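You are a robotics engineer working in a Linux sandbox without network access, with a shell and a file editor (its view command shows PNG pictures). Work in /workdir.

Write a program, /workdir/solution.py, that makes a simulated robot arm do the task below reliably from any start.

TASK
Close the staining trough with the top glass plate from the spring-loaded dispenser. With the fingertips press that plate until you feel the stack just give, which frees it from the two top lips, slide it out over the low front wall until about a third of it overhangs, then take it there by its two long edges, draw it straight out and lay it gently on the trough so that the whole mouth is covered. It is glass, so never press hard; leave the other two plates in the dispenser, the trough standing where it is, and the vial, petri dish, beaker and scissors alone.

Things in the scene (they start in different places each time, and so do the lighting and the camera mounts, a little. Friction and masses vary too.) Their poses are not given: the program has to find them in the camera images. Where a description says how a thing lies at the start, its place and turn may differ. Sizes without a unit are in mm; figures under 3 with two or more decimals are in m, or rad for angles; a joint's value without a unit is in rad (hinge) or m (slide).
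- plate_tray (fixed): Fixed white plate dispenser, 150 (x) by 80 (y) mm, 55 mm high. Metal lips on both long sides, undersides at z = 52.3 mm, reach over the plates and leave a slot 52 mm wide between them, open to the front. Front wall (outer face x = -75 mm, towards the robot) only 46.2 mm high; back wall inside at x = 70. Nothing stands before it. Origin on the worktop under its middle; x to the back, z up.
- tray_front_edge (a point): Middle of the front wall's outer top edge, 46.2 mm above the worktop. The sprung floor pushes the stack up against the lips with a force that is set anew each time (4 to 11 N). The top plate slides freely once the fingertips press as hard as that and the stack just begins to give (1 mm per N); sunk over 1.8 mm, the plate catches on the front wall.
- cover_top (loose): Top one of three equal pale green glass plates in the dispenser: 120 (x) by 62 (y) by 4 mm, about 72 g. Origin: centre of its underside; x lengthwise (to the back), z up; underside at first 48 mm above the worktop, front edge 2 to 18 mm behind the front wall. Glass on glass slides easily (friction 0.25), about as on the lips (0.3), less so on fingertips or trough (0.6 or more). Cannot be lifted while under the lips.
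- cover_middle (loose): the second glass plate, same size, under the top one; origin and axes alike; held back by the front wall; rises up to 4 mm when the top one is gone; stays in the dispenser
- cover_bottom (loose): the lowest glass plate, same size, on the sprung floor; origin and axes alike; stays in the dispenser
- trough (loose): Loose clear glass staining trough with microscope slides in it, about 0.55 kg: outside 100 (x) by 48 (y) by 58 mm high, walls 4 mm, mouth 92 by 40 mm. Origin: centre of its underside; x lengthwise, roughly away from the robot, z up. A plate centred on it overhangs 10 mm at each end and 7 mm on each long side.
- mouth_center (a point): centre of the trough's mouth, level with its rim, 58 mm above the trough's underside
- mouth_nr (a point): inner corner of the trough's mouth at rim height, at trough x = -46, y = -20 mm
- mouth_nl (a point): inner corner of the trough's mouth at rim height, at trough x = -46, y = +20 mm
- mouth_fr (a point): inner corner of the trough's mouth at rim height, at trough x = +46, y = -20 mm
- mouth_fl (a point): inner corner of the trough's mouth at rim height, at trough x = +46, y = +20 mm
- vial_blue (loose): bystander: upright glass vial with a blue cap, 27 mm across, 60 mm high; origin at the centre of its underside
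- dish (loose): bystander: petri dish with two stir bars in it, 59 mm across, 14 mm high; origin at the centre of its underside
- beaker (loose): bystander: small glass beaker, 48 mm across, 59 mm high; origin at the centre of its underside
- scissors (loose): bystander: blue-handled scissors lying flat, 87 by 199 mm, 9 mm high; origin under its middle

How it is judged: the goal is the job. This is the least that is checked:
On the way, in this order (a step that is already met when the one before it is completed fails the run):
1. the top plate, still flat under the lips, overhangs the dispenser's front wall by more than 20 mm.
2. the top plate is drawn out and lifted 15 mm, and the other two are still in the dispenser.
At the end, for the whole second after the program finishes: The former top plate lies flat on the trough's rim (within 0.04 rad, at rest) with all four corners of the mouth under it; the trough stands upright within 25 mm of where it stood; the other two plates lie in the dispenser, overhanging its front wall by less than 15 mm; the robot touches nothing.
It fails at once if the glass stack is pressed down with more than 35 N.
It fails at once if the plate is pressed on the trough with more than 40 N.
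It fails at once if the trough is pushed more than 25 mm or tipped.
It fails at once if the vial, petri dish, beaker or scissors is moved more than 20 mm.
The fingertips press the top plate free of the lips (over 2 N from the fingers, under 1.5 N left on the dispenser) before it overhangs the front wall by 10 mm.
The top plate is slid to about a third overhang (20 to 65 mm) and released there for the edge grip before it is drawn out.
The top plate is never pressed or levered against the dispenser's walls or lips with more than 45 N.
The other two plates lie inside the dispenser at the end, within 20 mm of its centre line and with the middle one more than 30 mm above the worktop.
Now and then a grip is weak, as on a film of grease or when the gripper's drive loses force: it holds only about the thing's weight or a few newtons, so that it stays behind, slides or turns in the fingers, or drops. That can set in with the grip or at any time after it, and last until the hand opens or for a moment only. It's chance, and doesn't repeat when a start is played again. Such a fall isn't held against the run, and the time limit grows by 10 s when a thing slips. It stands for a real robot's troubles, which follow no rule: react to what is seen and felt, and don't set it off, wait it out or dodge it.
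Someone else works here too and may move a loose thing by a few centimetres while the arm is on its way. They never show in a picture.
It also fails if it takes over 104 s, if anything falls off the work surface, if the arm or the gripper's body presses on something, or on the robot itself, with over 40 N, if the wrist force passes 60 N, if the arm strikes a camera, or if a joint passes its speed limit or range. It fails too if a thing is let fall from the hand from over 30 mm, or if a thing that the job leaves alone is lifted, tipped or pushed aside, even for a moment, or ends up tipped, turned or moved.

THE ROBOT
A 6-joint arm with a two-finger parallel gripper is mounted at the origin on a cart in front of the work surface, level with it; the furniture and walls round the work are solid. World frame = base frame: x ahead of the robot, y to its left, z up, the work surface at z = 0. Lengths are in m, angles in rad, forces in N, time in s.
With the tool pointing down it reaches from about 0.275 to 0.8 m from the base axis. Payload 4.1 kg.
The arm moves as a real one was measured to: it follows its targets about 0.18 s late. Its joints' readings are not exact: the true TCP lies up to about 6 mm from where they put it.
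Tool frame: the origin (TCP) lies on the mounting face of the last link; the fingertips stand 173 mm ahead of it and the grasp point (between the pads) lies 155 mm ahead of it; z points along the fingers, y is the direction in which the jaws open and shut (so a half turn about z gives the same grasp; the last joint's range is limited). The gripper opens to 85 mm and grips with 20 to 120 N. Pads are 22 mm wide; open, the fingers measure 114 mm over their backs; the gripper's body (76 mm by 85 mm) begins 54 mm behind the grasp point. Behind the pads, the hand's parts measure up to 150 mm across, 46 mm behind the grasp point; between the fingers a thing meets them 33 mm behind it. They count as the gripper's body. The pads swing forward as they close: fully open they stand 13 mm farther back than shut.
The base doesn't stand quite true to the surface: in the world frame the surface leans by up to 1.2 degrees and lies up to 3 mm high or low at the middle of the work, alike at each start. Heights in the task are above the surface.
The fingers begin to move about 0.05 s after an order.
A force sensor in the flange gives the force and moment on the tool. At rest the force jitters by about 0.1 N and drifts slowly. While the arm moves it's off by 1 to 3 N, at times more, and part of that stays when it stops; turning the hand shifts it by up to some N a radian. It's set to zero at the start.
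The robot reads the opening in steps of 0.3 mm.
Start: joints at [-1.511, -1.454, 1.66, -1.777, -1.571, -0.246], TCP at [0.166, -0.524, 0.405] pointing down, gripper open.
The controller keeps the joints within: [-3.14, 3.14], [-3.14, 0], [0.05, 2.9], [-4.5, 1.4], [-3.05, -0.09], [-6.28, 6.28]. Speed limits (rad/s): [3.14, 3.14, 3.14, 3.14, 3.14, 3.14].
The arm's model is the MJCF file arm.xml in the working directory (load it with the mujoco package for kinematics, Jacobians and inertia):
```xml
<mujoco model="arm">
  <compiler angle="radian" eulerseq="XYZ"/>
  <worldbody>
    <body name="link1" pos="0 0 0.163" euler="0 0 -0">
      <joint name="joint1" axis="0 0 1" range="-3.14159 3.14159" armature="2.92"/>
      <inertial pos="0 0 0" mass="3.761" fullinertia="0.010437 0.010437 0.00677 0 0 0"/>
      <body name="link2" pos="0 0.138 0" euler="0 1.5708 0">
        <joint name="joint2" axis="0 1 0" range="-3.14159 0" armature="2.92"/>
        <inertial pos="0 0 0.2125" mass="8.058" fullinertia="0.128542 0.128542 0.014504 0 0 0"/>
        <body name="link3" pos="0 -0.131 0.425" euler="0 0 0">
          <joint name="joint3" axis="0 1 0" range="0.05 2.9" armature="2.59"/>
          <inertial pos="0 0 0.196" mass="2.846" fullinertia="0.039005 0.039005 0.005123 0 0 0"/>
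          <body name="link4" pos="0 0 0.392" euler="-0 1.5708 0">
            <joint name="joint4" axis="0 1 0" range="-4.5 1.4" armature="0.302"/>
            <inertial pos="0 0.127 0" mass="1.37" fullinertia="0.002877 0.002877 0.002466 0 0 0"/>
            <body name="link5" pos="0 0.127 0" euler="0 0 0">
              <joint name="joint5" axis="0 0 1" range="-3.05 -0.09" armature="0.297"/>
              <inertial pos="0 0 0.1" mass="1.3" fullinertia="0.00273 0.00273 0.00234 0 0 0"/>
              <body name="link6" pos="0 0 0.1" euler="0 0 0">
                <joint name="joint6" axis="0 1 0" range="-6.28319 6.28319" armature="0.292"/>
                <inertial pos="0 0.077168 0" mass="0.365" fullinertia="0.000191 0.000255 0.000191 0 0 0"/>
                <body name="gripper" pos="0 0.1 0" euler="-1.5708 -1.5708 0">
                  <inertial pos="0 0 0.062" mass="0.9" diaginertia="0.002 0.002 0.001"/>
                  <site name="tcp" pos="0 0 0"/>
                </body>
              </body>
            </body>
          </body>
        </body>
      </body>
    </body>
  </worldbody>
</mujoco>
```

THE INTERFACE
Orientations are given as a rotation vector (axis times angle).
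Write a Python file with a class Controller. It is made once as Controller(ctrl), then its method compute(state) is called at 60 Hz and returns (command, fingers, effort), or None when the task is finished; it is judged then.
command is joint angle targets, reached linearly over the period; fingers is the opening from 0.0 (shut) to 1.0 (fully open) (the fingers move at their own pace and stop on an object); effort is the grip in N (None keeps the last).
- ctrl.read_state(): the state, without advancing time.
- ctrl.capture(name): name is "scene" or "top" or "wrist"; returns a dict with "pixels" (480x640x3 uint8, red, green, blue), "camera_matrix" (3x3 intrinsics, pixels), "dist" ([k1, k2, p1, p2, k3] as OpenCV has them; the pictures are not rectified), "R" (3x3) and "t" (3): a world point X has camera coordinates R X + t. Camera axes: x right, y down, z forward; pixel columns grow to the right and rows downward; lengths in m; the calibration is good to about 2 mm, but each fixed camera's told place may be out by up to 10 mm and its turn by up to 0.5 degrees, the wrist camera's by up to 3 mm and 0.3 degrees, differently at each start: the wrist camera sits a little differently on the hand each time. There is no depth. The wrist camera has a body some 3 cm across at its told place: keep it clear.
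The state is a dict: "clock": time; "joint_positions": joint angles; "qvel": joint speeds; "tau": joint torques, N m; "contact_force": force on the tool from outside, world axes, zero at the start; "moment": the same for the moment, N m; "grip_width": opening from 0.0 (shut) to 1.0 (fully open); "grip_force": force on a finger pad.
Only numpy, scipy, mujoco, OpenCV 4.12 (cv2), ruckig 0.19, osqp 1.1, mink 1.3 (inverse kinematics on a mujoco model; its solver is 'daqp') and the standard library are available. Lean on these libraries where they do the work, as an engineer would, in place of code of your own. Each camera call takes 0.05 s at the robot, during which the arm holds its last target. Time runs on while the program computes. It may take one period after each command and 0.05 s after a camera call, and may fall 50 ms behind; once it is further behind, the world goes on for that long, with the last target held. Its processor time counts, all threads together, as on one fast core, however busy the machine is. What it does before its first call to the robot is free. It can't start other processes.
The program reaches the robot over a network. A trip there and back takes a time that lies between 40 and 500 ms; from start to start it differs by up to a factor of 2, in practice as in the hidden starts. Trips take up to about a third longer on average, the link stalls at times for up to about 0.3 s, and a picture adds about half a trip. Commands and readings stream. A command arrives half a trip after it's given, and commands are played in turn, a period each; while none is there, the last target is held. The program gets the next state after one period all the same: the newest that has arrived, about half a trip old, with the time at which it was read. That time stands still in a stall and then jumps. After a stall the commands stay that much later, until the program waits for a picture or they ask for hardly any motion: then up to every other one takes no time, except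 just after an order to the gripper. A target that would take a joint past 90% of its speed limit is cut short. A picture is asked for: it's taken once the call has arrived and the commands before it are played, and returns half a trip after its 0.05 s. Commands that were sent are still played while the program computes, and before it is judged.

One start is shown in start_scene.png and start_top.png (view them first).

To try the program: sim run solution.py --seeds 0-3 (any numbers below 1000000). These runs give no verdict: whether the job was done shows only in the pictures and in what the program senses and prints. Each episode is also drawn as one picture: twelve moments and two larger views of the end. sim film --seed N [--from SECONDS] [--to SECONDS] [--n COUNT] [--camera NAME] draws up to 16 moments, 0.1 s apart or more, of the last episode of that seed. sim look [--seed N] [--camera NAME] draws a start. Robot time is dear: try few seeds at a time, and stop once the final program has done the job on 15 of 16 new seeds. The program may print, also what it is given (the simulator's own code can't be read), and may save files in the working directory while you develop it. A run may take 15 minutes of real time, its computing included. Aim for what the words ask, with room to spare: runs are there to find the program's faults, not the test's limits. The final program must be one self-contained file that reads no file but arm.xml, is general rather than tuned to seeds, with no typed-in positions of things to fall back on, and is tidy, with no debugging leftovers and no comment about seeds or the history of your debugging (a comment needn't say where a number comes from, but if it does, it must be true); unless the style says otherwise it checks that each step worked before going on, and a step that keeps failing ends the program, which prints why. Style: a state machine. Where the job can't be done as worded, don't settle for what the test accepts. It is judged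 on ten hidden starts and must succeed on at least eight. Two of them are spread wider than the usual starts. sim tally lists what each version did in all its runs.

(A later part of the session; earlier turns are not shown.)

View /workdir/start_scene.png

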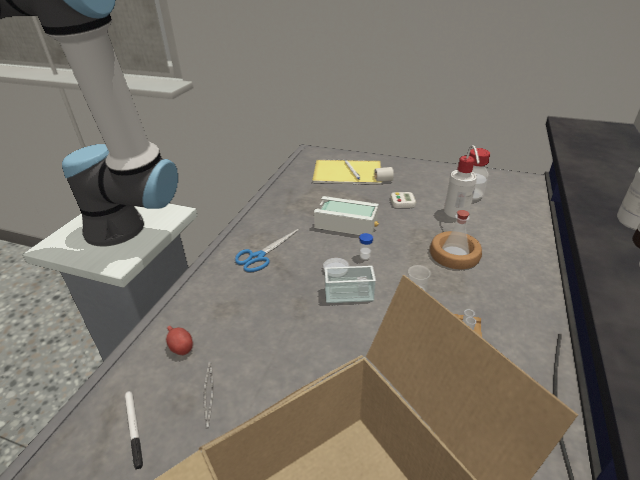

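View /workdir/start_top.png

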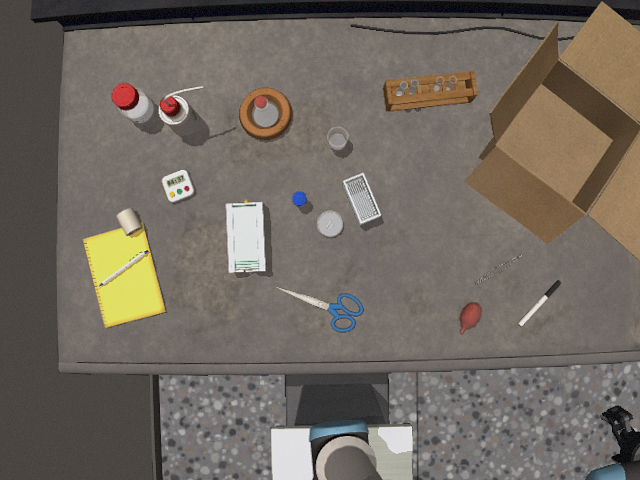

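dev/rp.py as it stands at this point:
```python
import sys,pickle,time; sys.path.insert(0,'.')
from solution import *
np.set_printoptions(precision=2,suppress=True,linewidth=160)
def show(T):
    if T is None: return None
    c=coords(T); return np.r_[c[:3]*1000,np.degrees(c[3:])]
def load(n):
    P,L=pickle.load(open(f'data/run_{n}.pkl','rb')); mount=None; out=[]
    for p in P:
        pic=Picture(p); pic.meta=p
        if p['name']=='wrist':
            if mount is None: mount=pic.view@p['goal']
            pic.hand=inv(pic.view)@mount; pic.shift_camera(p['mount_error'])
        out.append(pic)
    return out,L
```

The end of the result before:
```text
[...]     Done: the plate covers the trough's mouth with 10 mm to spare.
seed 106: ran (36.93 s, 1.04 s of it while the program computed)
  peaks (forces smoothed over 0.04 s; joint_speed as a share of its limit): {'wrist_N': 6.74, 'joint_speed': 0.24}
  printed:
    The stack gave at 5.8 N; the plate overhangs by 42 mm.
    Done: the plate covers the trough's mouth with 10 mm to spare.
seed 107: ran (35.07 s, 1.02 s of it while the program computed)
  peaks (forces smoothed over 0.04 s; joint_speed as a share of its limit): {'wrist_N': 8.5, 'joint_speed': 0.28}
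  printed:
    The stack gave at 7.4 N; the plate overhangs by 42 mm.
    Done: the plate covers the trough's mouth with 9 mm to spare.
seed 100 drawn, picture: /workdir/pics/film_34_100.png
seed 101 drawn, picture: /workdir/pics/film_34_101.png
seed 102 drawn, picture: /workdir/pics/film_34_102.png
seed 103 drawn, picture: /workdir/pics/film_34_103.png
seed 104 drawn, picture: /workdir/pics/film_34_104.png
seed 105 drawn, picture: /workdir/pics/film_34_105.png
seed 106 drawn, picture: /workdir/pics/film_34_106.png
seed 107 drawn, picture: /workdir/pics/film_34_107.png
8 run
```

```bash
cd /workdir; sim run solution.py --seeds 108-115; cat > dev/ends.py <<'E'
import cv2,glob,sys,numpy as np
ims=[]
for s in range(int(sys.argv[1]),int(sys.argv[2])+1):
    f=sorted(glob.glob(f'pics/film_*_{s}.png'))[-1]; im=cv2.imread(f)[675:]
    ims.append(cv2.putText(cv2.resize(im,None,fx=.8,fy=.8,interpolation=cv2.INTER_AREA),str(s),(5,50),0,1,(0,255,255),2))
cv2.imwrite(sys.argv[3],np.vstack([np.hstack(ims[i:i+2]) for i in range(0,len(ims),2)]))
E
python dev/ends.py 100 107 e1.png; python dev/ends.py 108 115 e2.png
```

View /workdir/e1.png

View /workdir/e2.png

```text
seed 108: ran (38.84 s, 1.09 s of it while the program computed)
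  peaks (forces smoothed over 0.04 s; joint_speed as a share of its limit): {'wrist_N': 12.38, 'joint_speed': 0.29}
  printed:
    The stack gave at 10.9 N; the plate overhangs by 41 mm.
    Done: the plate covers the trough's mouth with 10 mm to spare.
seed 109: ran (39.71 s, 0.94 s of it while the program computed)
  peaks (forces smoothed over 0.04 s; joint_speed as a share of its limit): {'wrist_N': 12.48, 'joint_speed': 0.24}
  printed:
    The stack gave at 11.2 N; the plate overhangs by 41 mm.
    Done: the plate covers the trough's mouth with 11 mm to spare.
seed 110: ran (38.2 s, 1.19 s of it while the program computed)
  peaks (forces smoothed over 0.04 s; joint_speed as a share of its limit): {'wrist_N': 9.75, 'joint_speed': 0.31}
  printed:
    The stack gave at 8.1 N; the plate overhangs by 41 mm.
    Done: the plate covers the trough's mouth with 11 mm to spare.
seed 111: ran (38.03 s, 0.99 s of it while the program computed)
  peaks (forces smoothed over 0.04 s; joint_speed as a share of its limit): {'wrist_N': 7.86, 'joint_speed': 0.5}
  printed:
    The stack gave at 6.9 N; the plate overhangs by 41 mm.
    Done: the plate covers the trough's mouth with 11 mm to spare.
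seed 112: ran (38.94 s, 0.99 s of it while the program computed)
  peaks (forces smoothed over 0.04 s; joint_speed as a share of its limit): {'wrist_N': 11.27, 'joint_speed': 0.29}
  printed:
    The stack gave at 10.0 N; the plate overhangs by 41 mm.
    Done: the plate covers the trough's mouth with 10 mm to spare.
seed 113: ran (42.63 s, 1.02 s of it while the program computed)
  peaks (forces smoothed over 0.04 s; joint_speed as a share of its limit): {'wrist_N': 12.22, 'joint_speed': 0.3}
  printed:
    The stack gave at 11.0 N; the plate overhangs by 41 mm.
    Done: the plate covers the trough's mouth with 11 mm to spare.
seed 114: ran (35.78 s, 1.06 s of it while the program computed)
  peaks (forces smoothed over 0.04 s; joint_speed as a share of its limit): {'wrist_N': 10.57, 'joint_speed': 0.46}
  printed:
    The stack gave at 9.5 N; the plate overhangs by 42 mm.
    Done: the plate covers the trough's mouth with 11 mm to spare.
seed 115: ran (36.0 s, 1.02 s of it while the program computed)
  peaks (forces smoothed over 0.04 s; joint_speed as a share of its limit): {'wrist_N': 7.79, 'joint_speed': 0.35}
  printed:
    The stack gave at 6.8 N; the plate overhangs by 42 mm.
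    Done: the plate covers the trough's mouth with 11 mm to spare.
seed 108 drawn, picture: /workdir/pics/film_42_108.png
seed 109 drawn, picture: /workdir/pics/film_42_109.png
seed 110 drawn, picture: /workdir/pics/film_42_110.png
seed 111 drawn, picture: /workdir/pics/film_42_111.png
seed 112 drawn, picture: /workdir/pics/film_42_112.png
seed 113 drawn, picture: /workdir/pics/film_42_113.png
seed 114 drawn, picture: /workdir/pics/film_42_114.png
seed 115 drawn, picture: /workdir/pics/film_42_115.png
8 run
```

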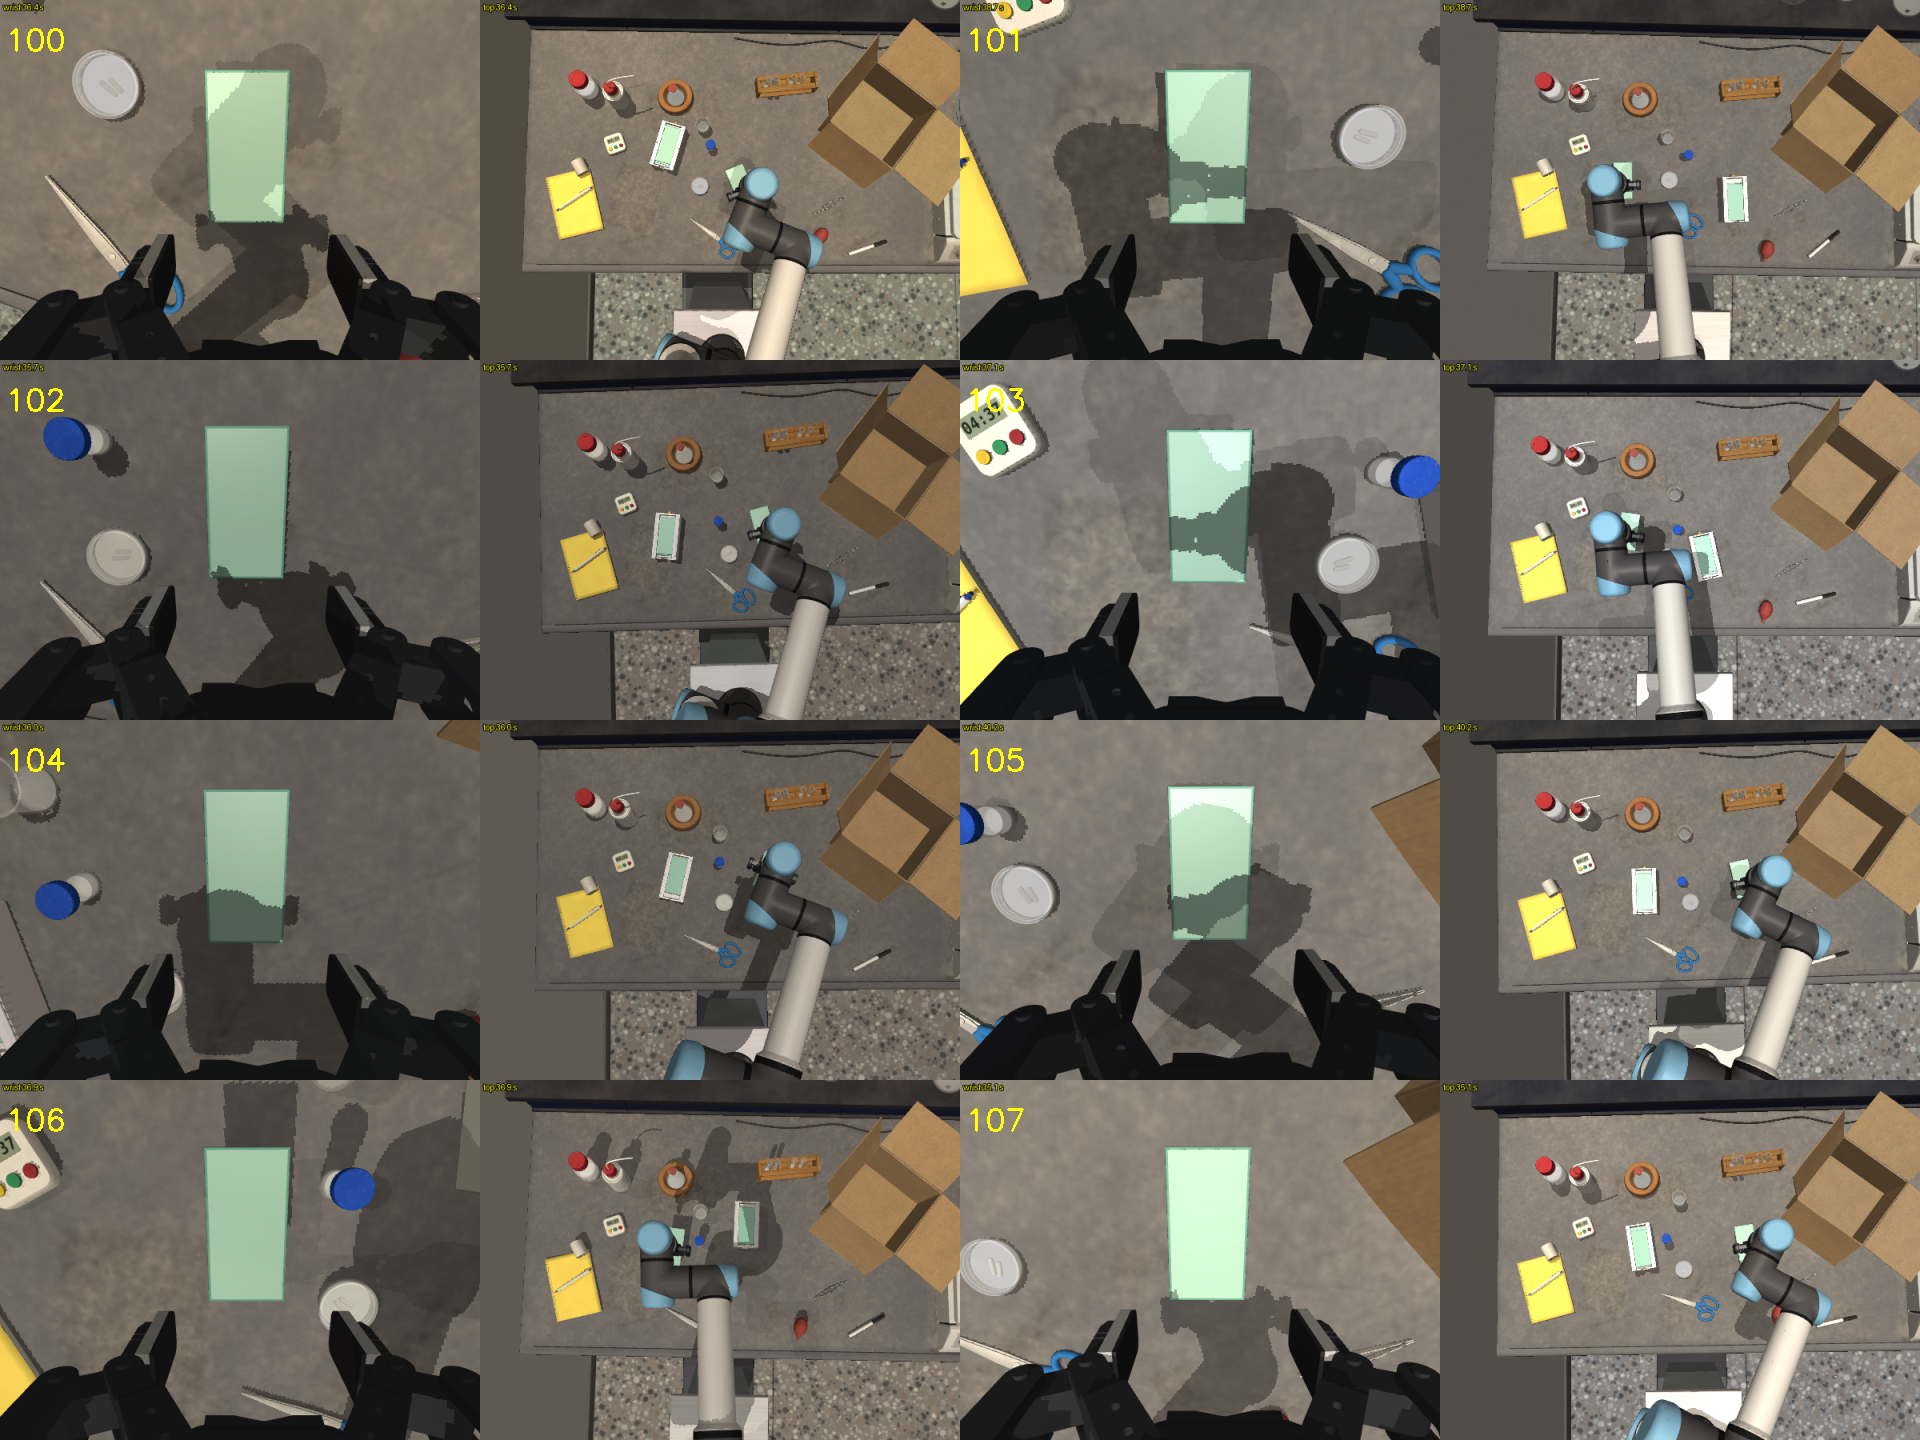

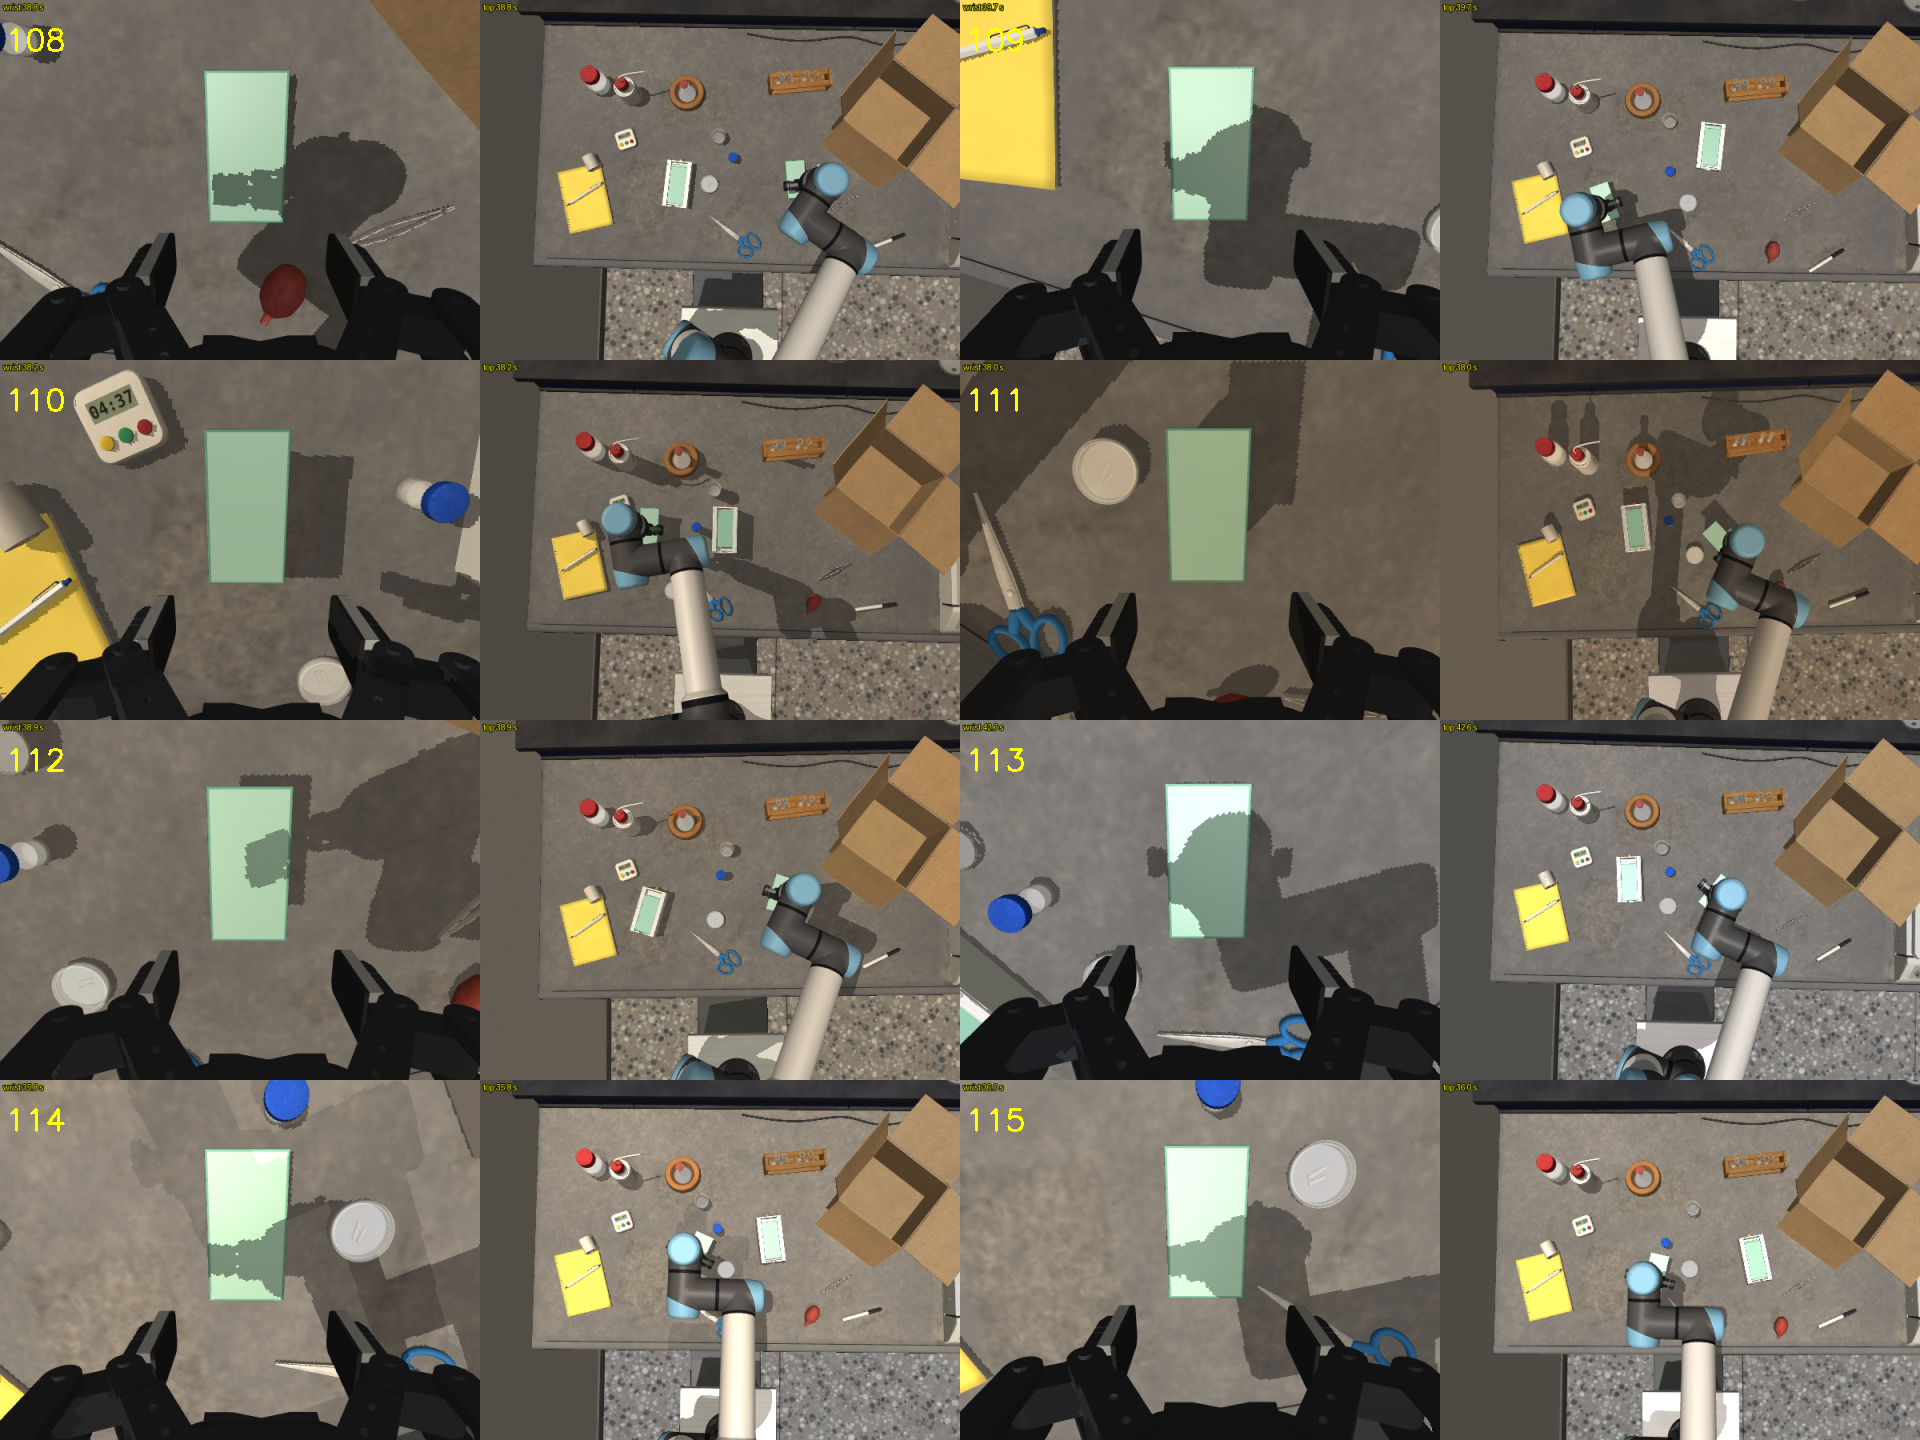

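```bash
cd /workdir; cat > dev/smoke.py <<'E'
from rp import *
P,L=pickle.load(open('data/run_29373.pkl','rb'))
class C:
    st=dict(clock=0.,joint_positions=np.array([-1.511,-1.454,1.66,-1.777,-1.571,-.246]),contact_force=np.zeros(3),grip_width=1.,grip_force=0.)
    def read_state(s): return s.st
    def capture(s,n): return s.shot
c=C(); k=Controller(c)
k.overview=Picture(P[0]); k.mount=Picture(P[1]).view@P[1]['goal']; k.mount_error=P[2]['mount_error']; k.top_error=frame(.004,-.007)
k.tray=frame(.61089,.10966,.0552,np.radians(-15.94)); k.trough=frame(.6218,-.038,.0638,.265); k.preload=5.7
def go(step,i,start,w,g,**kw):
    k.__dict__.update(kw); c.shot=P[i]
    for k.goal in straight(k.goal,P[start]['goal'],.3): q=k.arm.joints(k.goal)
    c.st=dict(c.st,joint_positions=k.arm.joints(k.goal),grip_width=w/85,grip_force=g); res=[]
    def m(): res.append((yield from getattr(k,step)()))
    k.machine=m()
    while (r:=k.compute(c.st)) is not None: c.st=dict(c.st,joint_positions=r[0])
    print('  ',step,'->',res[0].__name__)
H=frame(.036,0,.0167)
go('draw',3,3,61.7,2,held=H,plate_back=.003)
go('draw',3,3,50,0,held=H,plate_back=.003)
go('draw',5,3,60.6,23,held=H,plate_back=.003)
go('carry',6,5,60.6,23,held=H)
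go('put_down',6,6,60.6,23); print(show(k.plate))
go('locate_plate',7,7,85,0,plate=frame(.42,.145,0,.27)); print(show(k.plate),show(k.spot))
go('pick_up',8,7,60.6,23)
go('find_plate',0,7,50,0)
E
python dev/smoke.py; grep -c '^    def \|^def ' solution.py; grep '^    def \|^def ' solution.py | sort | uniq -d; md5sum solution.py; rm -f d.py i1.py i2.py i3.py p1.py m*.png; sim tally | tail -30
```

```text
0.0 s: the grip failed with the plate still in the tray; next: check_overhang
   draw -> check_overhang
0.0 s: the grip failed with the plate still in the tray; next: check_overhang
   draw -> check_overhang
   draw -> carry
0.0 s: the plate has slipped in the fingers; next: put_down
   carry -> put_down
   put_down -> locate_plate
[ 496.02 -114.7    -3.88   15.65    0.      0.  ]
   locate_plate -> pick_up
[398.93 139.24   7.73  15.88   0.     0.  ] [408.55 141.97   7.73  15.88   0.     0.  ]
   pick_up -> carry
0.0 s: no loose plate is in the top picture; next: check_overhang
   find_plate -> check_overhang
77
95733ba8068bb56573192cc564f29a83  solution.py
versions 1-2: 3 runs
version 3, d.py: 1 runs, on seeds 1; peak wrist force 9 N, highest fall 0 mm, largest shift of a thing to be left alone 0 mm
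version 4, d.py: 3 runs, on seeds 1-2,6; peak wrist force 10 N, highest fall 98 mm, largest shift of a thing to be left alone 2 mm
version 5, d.py: 6 runs, on seeds 6,10-14; peak wrist force 12 N, highest fall 0 mm, largest shift of a thing to be left alone 0 mm
version 6, d.py: 6 runs, on seeds 14-19; peak wrist force 16 N, highest fall 0 mm, largest shift of a thing to be left alone 0 mm
version 7, i1.py: 1 runs, on seeds 15; peak wrist force 41 N, highest fall 53 mm, largest shift of a thing to be left alone 0 mm
version 8, i2.py: 1 runs, on seeds 17; peak wrist force 8 N, highest fall 66 mm, largest shift of a thing to be left alone 3 mm
version 9, i1.py: 1 runs, on seeds 15; peak wrist force 31 N, highest fall 4 mm, largest shift of a thing to be left alone 0 mm
version 10, i2.py: 1 runs, on seeds 17; peak wrist force 7 N, highest fall 80 mm, largest shift of a thing to be left alone 2 mm
version 11, i1.py: 1 runs, on seeds 20; peak wrist force 7 N, highest fall 0 mm, largest shift of a thing to be left alone 0 mm
version 12, i2.py: 1 runs, on seeds 21; peak wrist force 6 N, highest fall 0 mm, largest shift of a thing to be left alone 0 mm
version 13, i3.py: 1 runs, on seeds 22; peak wrist force 15 N, highest fall 1 mm, largest shift of a thing to be left alone 0 mm
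version 14, solution.py as it stands: 16 runs, on seeds 100-115; peak wrist force 13 N, highest fall 0 mm, largest shift of a thing to be left alone 26 mm
```

```bash
cd /workdir; sim tally | tail -4; for s in $(seq 100 115); do sim film --seed $s --from 0 --to 34 --n 4 --camera top; done; python -c "
import cv2,glob
f=sorted(glob.glob('pics/part_*_100.png'))[-1]; print(f,cv2.imread(f).shape)"
```

```text
version 11, i1.py: 1 runs, on seeds 20; peak wrist force 7 N, highest fall 0 mm, largest shift of a thing to be left alone 0 mm
version 12, i2.py: 1 runs, on seeds 21; peak wrist force 6 N, highest fall 0 mm, largest shift of a thing to be left alone 0 mm
version 13, i3.py: 1 runs, on seeds 22; peak wrist force 15 N, highest fall 1 mm, largest shift of a thing to be left alone 0 mm
version 14, solution.py as it stands: 16 runs, on seeds 100-115; peak wrist force 13 N, highest fall 0 mm, largest shift of a thing to be left alone 26 mm
picture: /workdir/pics/part_3_100.png
picture: /workdir/pics/part_4_101.png
picture: /workdir/pics/part_5_102.png
picture: /workdir/pics/part_6_103.png
picture: /workdir/pics/part_7_104.png
picture: /workdir/pics/part_8_105.png
picture: /workdir/pics/part_9_106.png
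picture: /workdir/pics/part_10_107.png
picture: /workdir/pics/part_11_108.png
picture: /workdir/pics/part_12_109.png
picture: /workdir/pics/part_13_110.png
picture: /workdir/pics/part_14_111.png
picture: /workdir/pics/part_15_112.png
picture: /workdir/pics/part_16_113.png
picture: /workdir/pics/part_17_114.png
picture: /workdir/pics/part_18_115.png
pics/part_3_100.png (900, 1200, 3)
```

```bash
cd /workdir; cat > dev/diff.py <<'E'
import cv2,glob,numpy as np
T=[]
for s in range(100,116):
    im=cv2.imread(glob.glob(f'pics/part_*_{s}.png')[0]); a=im[:450,:600]
    e=cv2.imread(sorted(glob.glob(f'pics/film_*_{s}.png'))[-1])[675:,600:]
    ga,ge=[cv2.cvtColor(x,cv2.COLOR_BGR2GRAY) for x in (a,e)]
    o=np.dstack([ge,ge,ga])[90:340,140:440]
    T.append(cv2.putText(cv2.resize(o,None,fx=1.6,fy=1.6),str(s),(5,25),0,.8,(0,255,255),2))
cv2.imwrite('m.png',np.vstack([np.hstack(T[i:i+4]) for i in range(0,16,4)]))
E
python dev/diff.py
```

View /workdir/m.png

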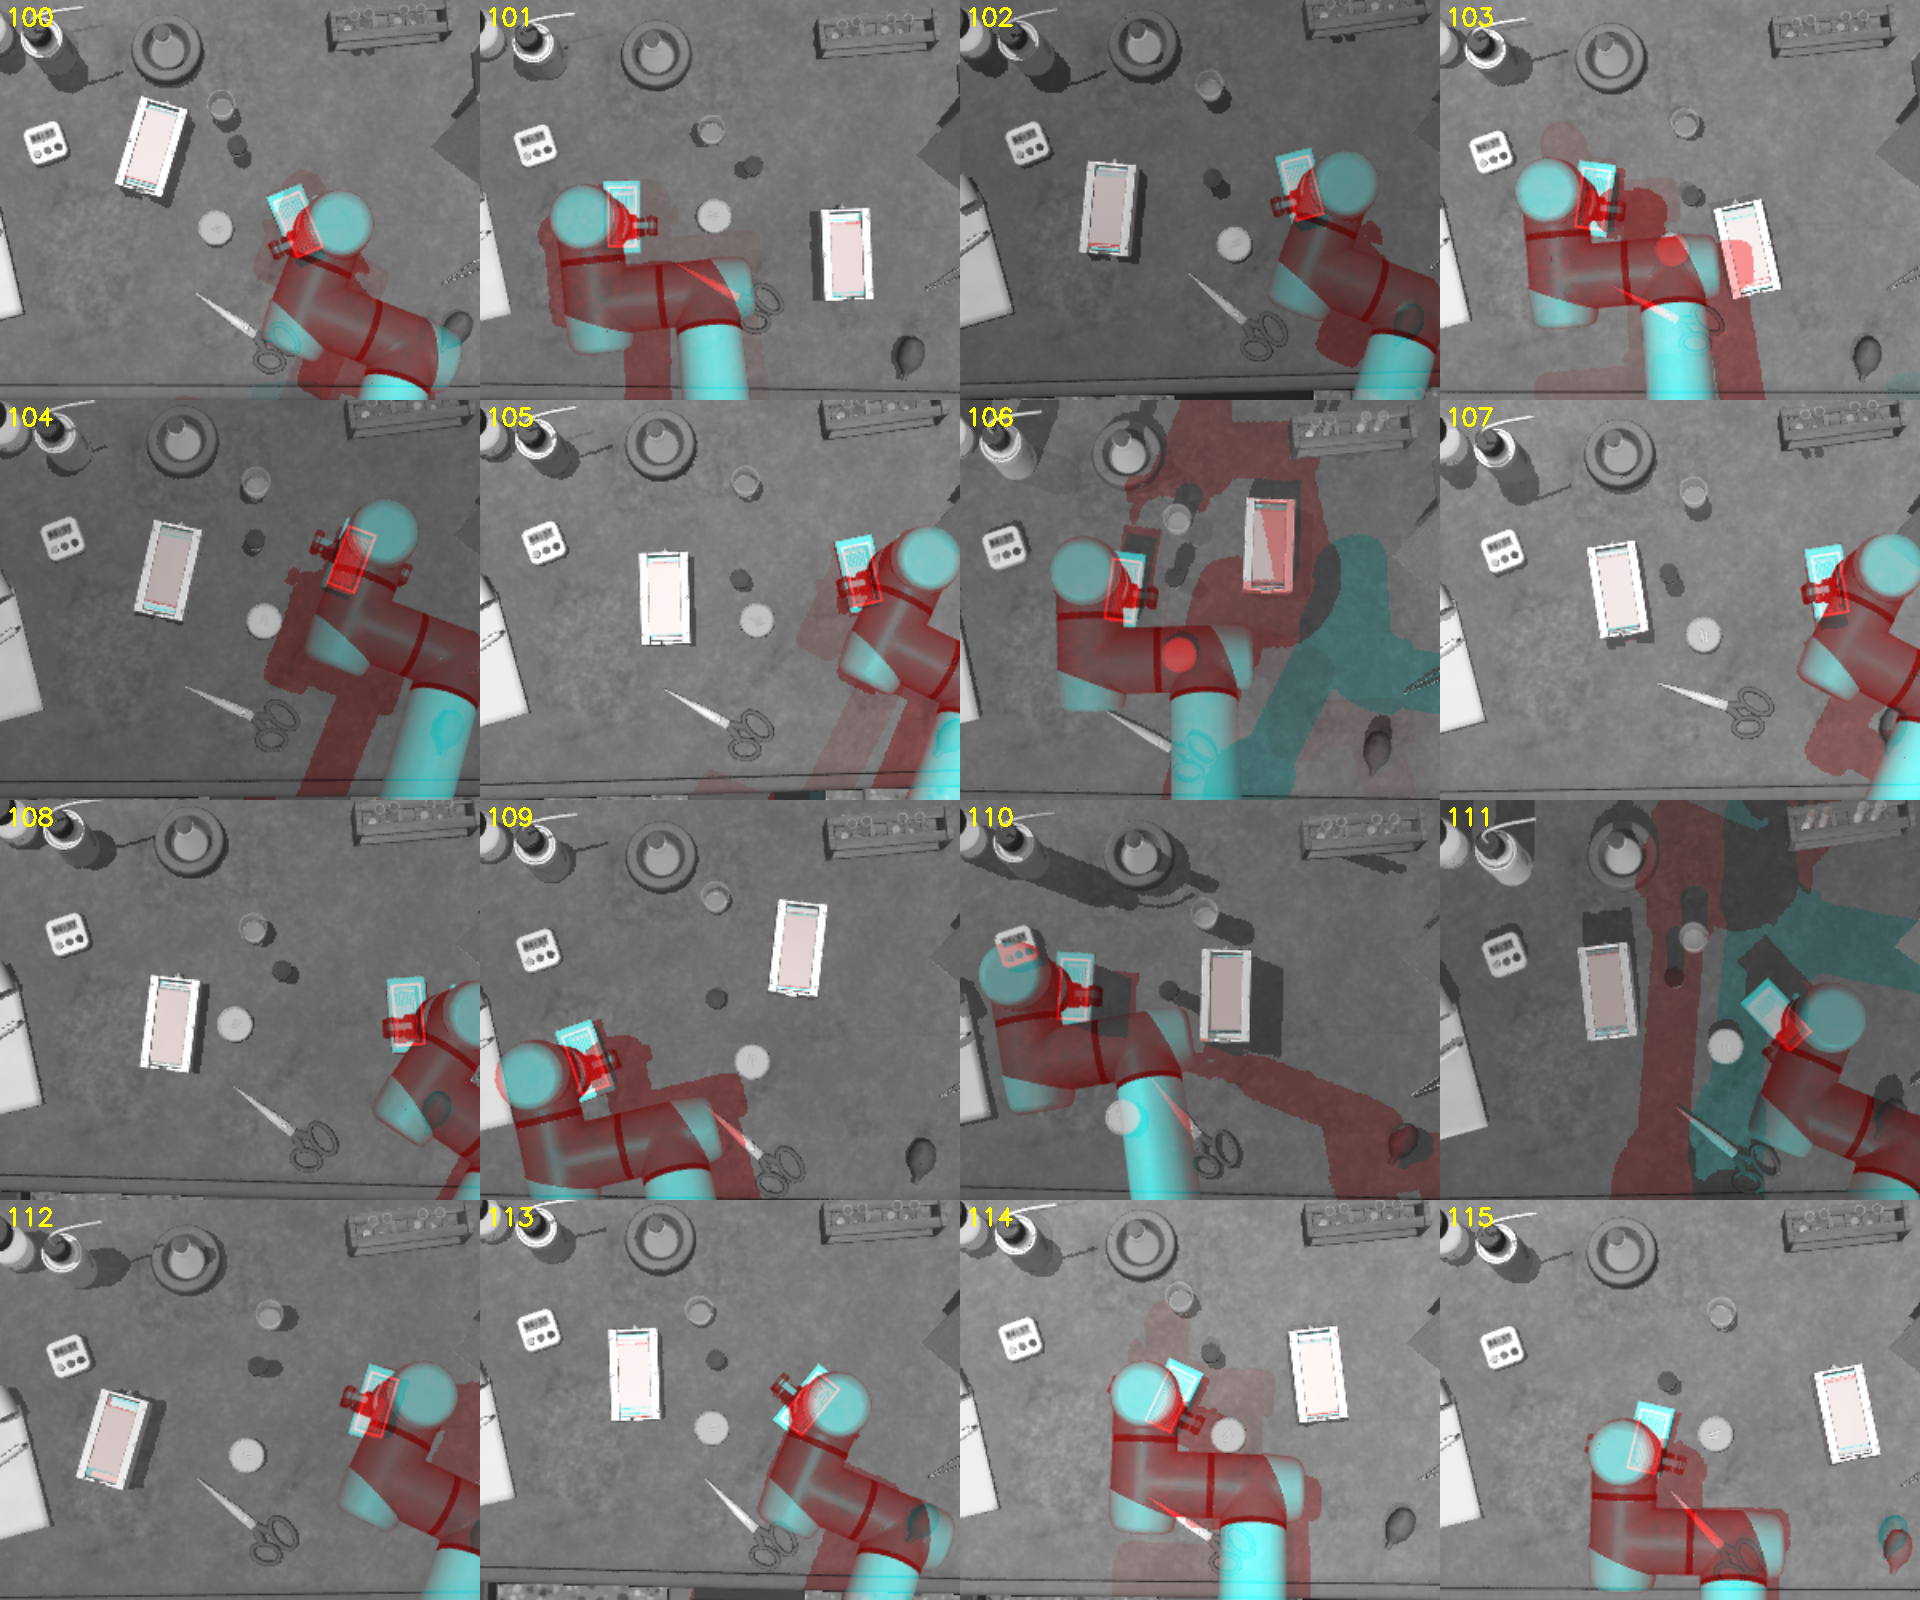

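```bash
cd /workdir; sim film --seed 115 --from 14 --to 27 --n 16 --camera scene; sim film --seed 115 --from 16 --to 25 --n 16 --camera wrist; ls -t pics | head -2; cp pics/$(ls -t pics | head -1) w.png; cp pics/$(ls -t pics | sed -n 2p) s.png
```

View /workdir/s.png

View /workdir/w.png

```text
picture: /workdir/pics/part_19_115.png
picture: /workdir/pics/part_20_115.png
part_20_115.png
part_19_115.png
```

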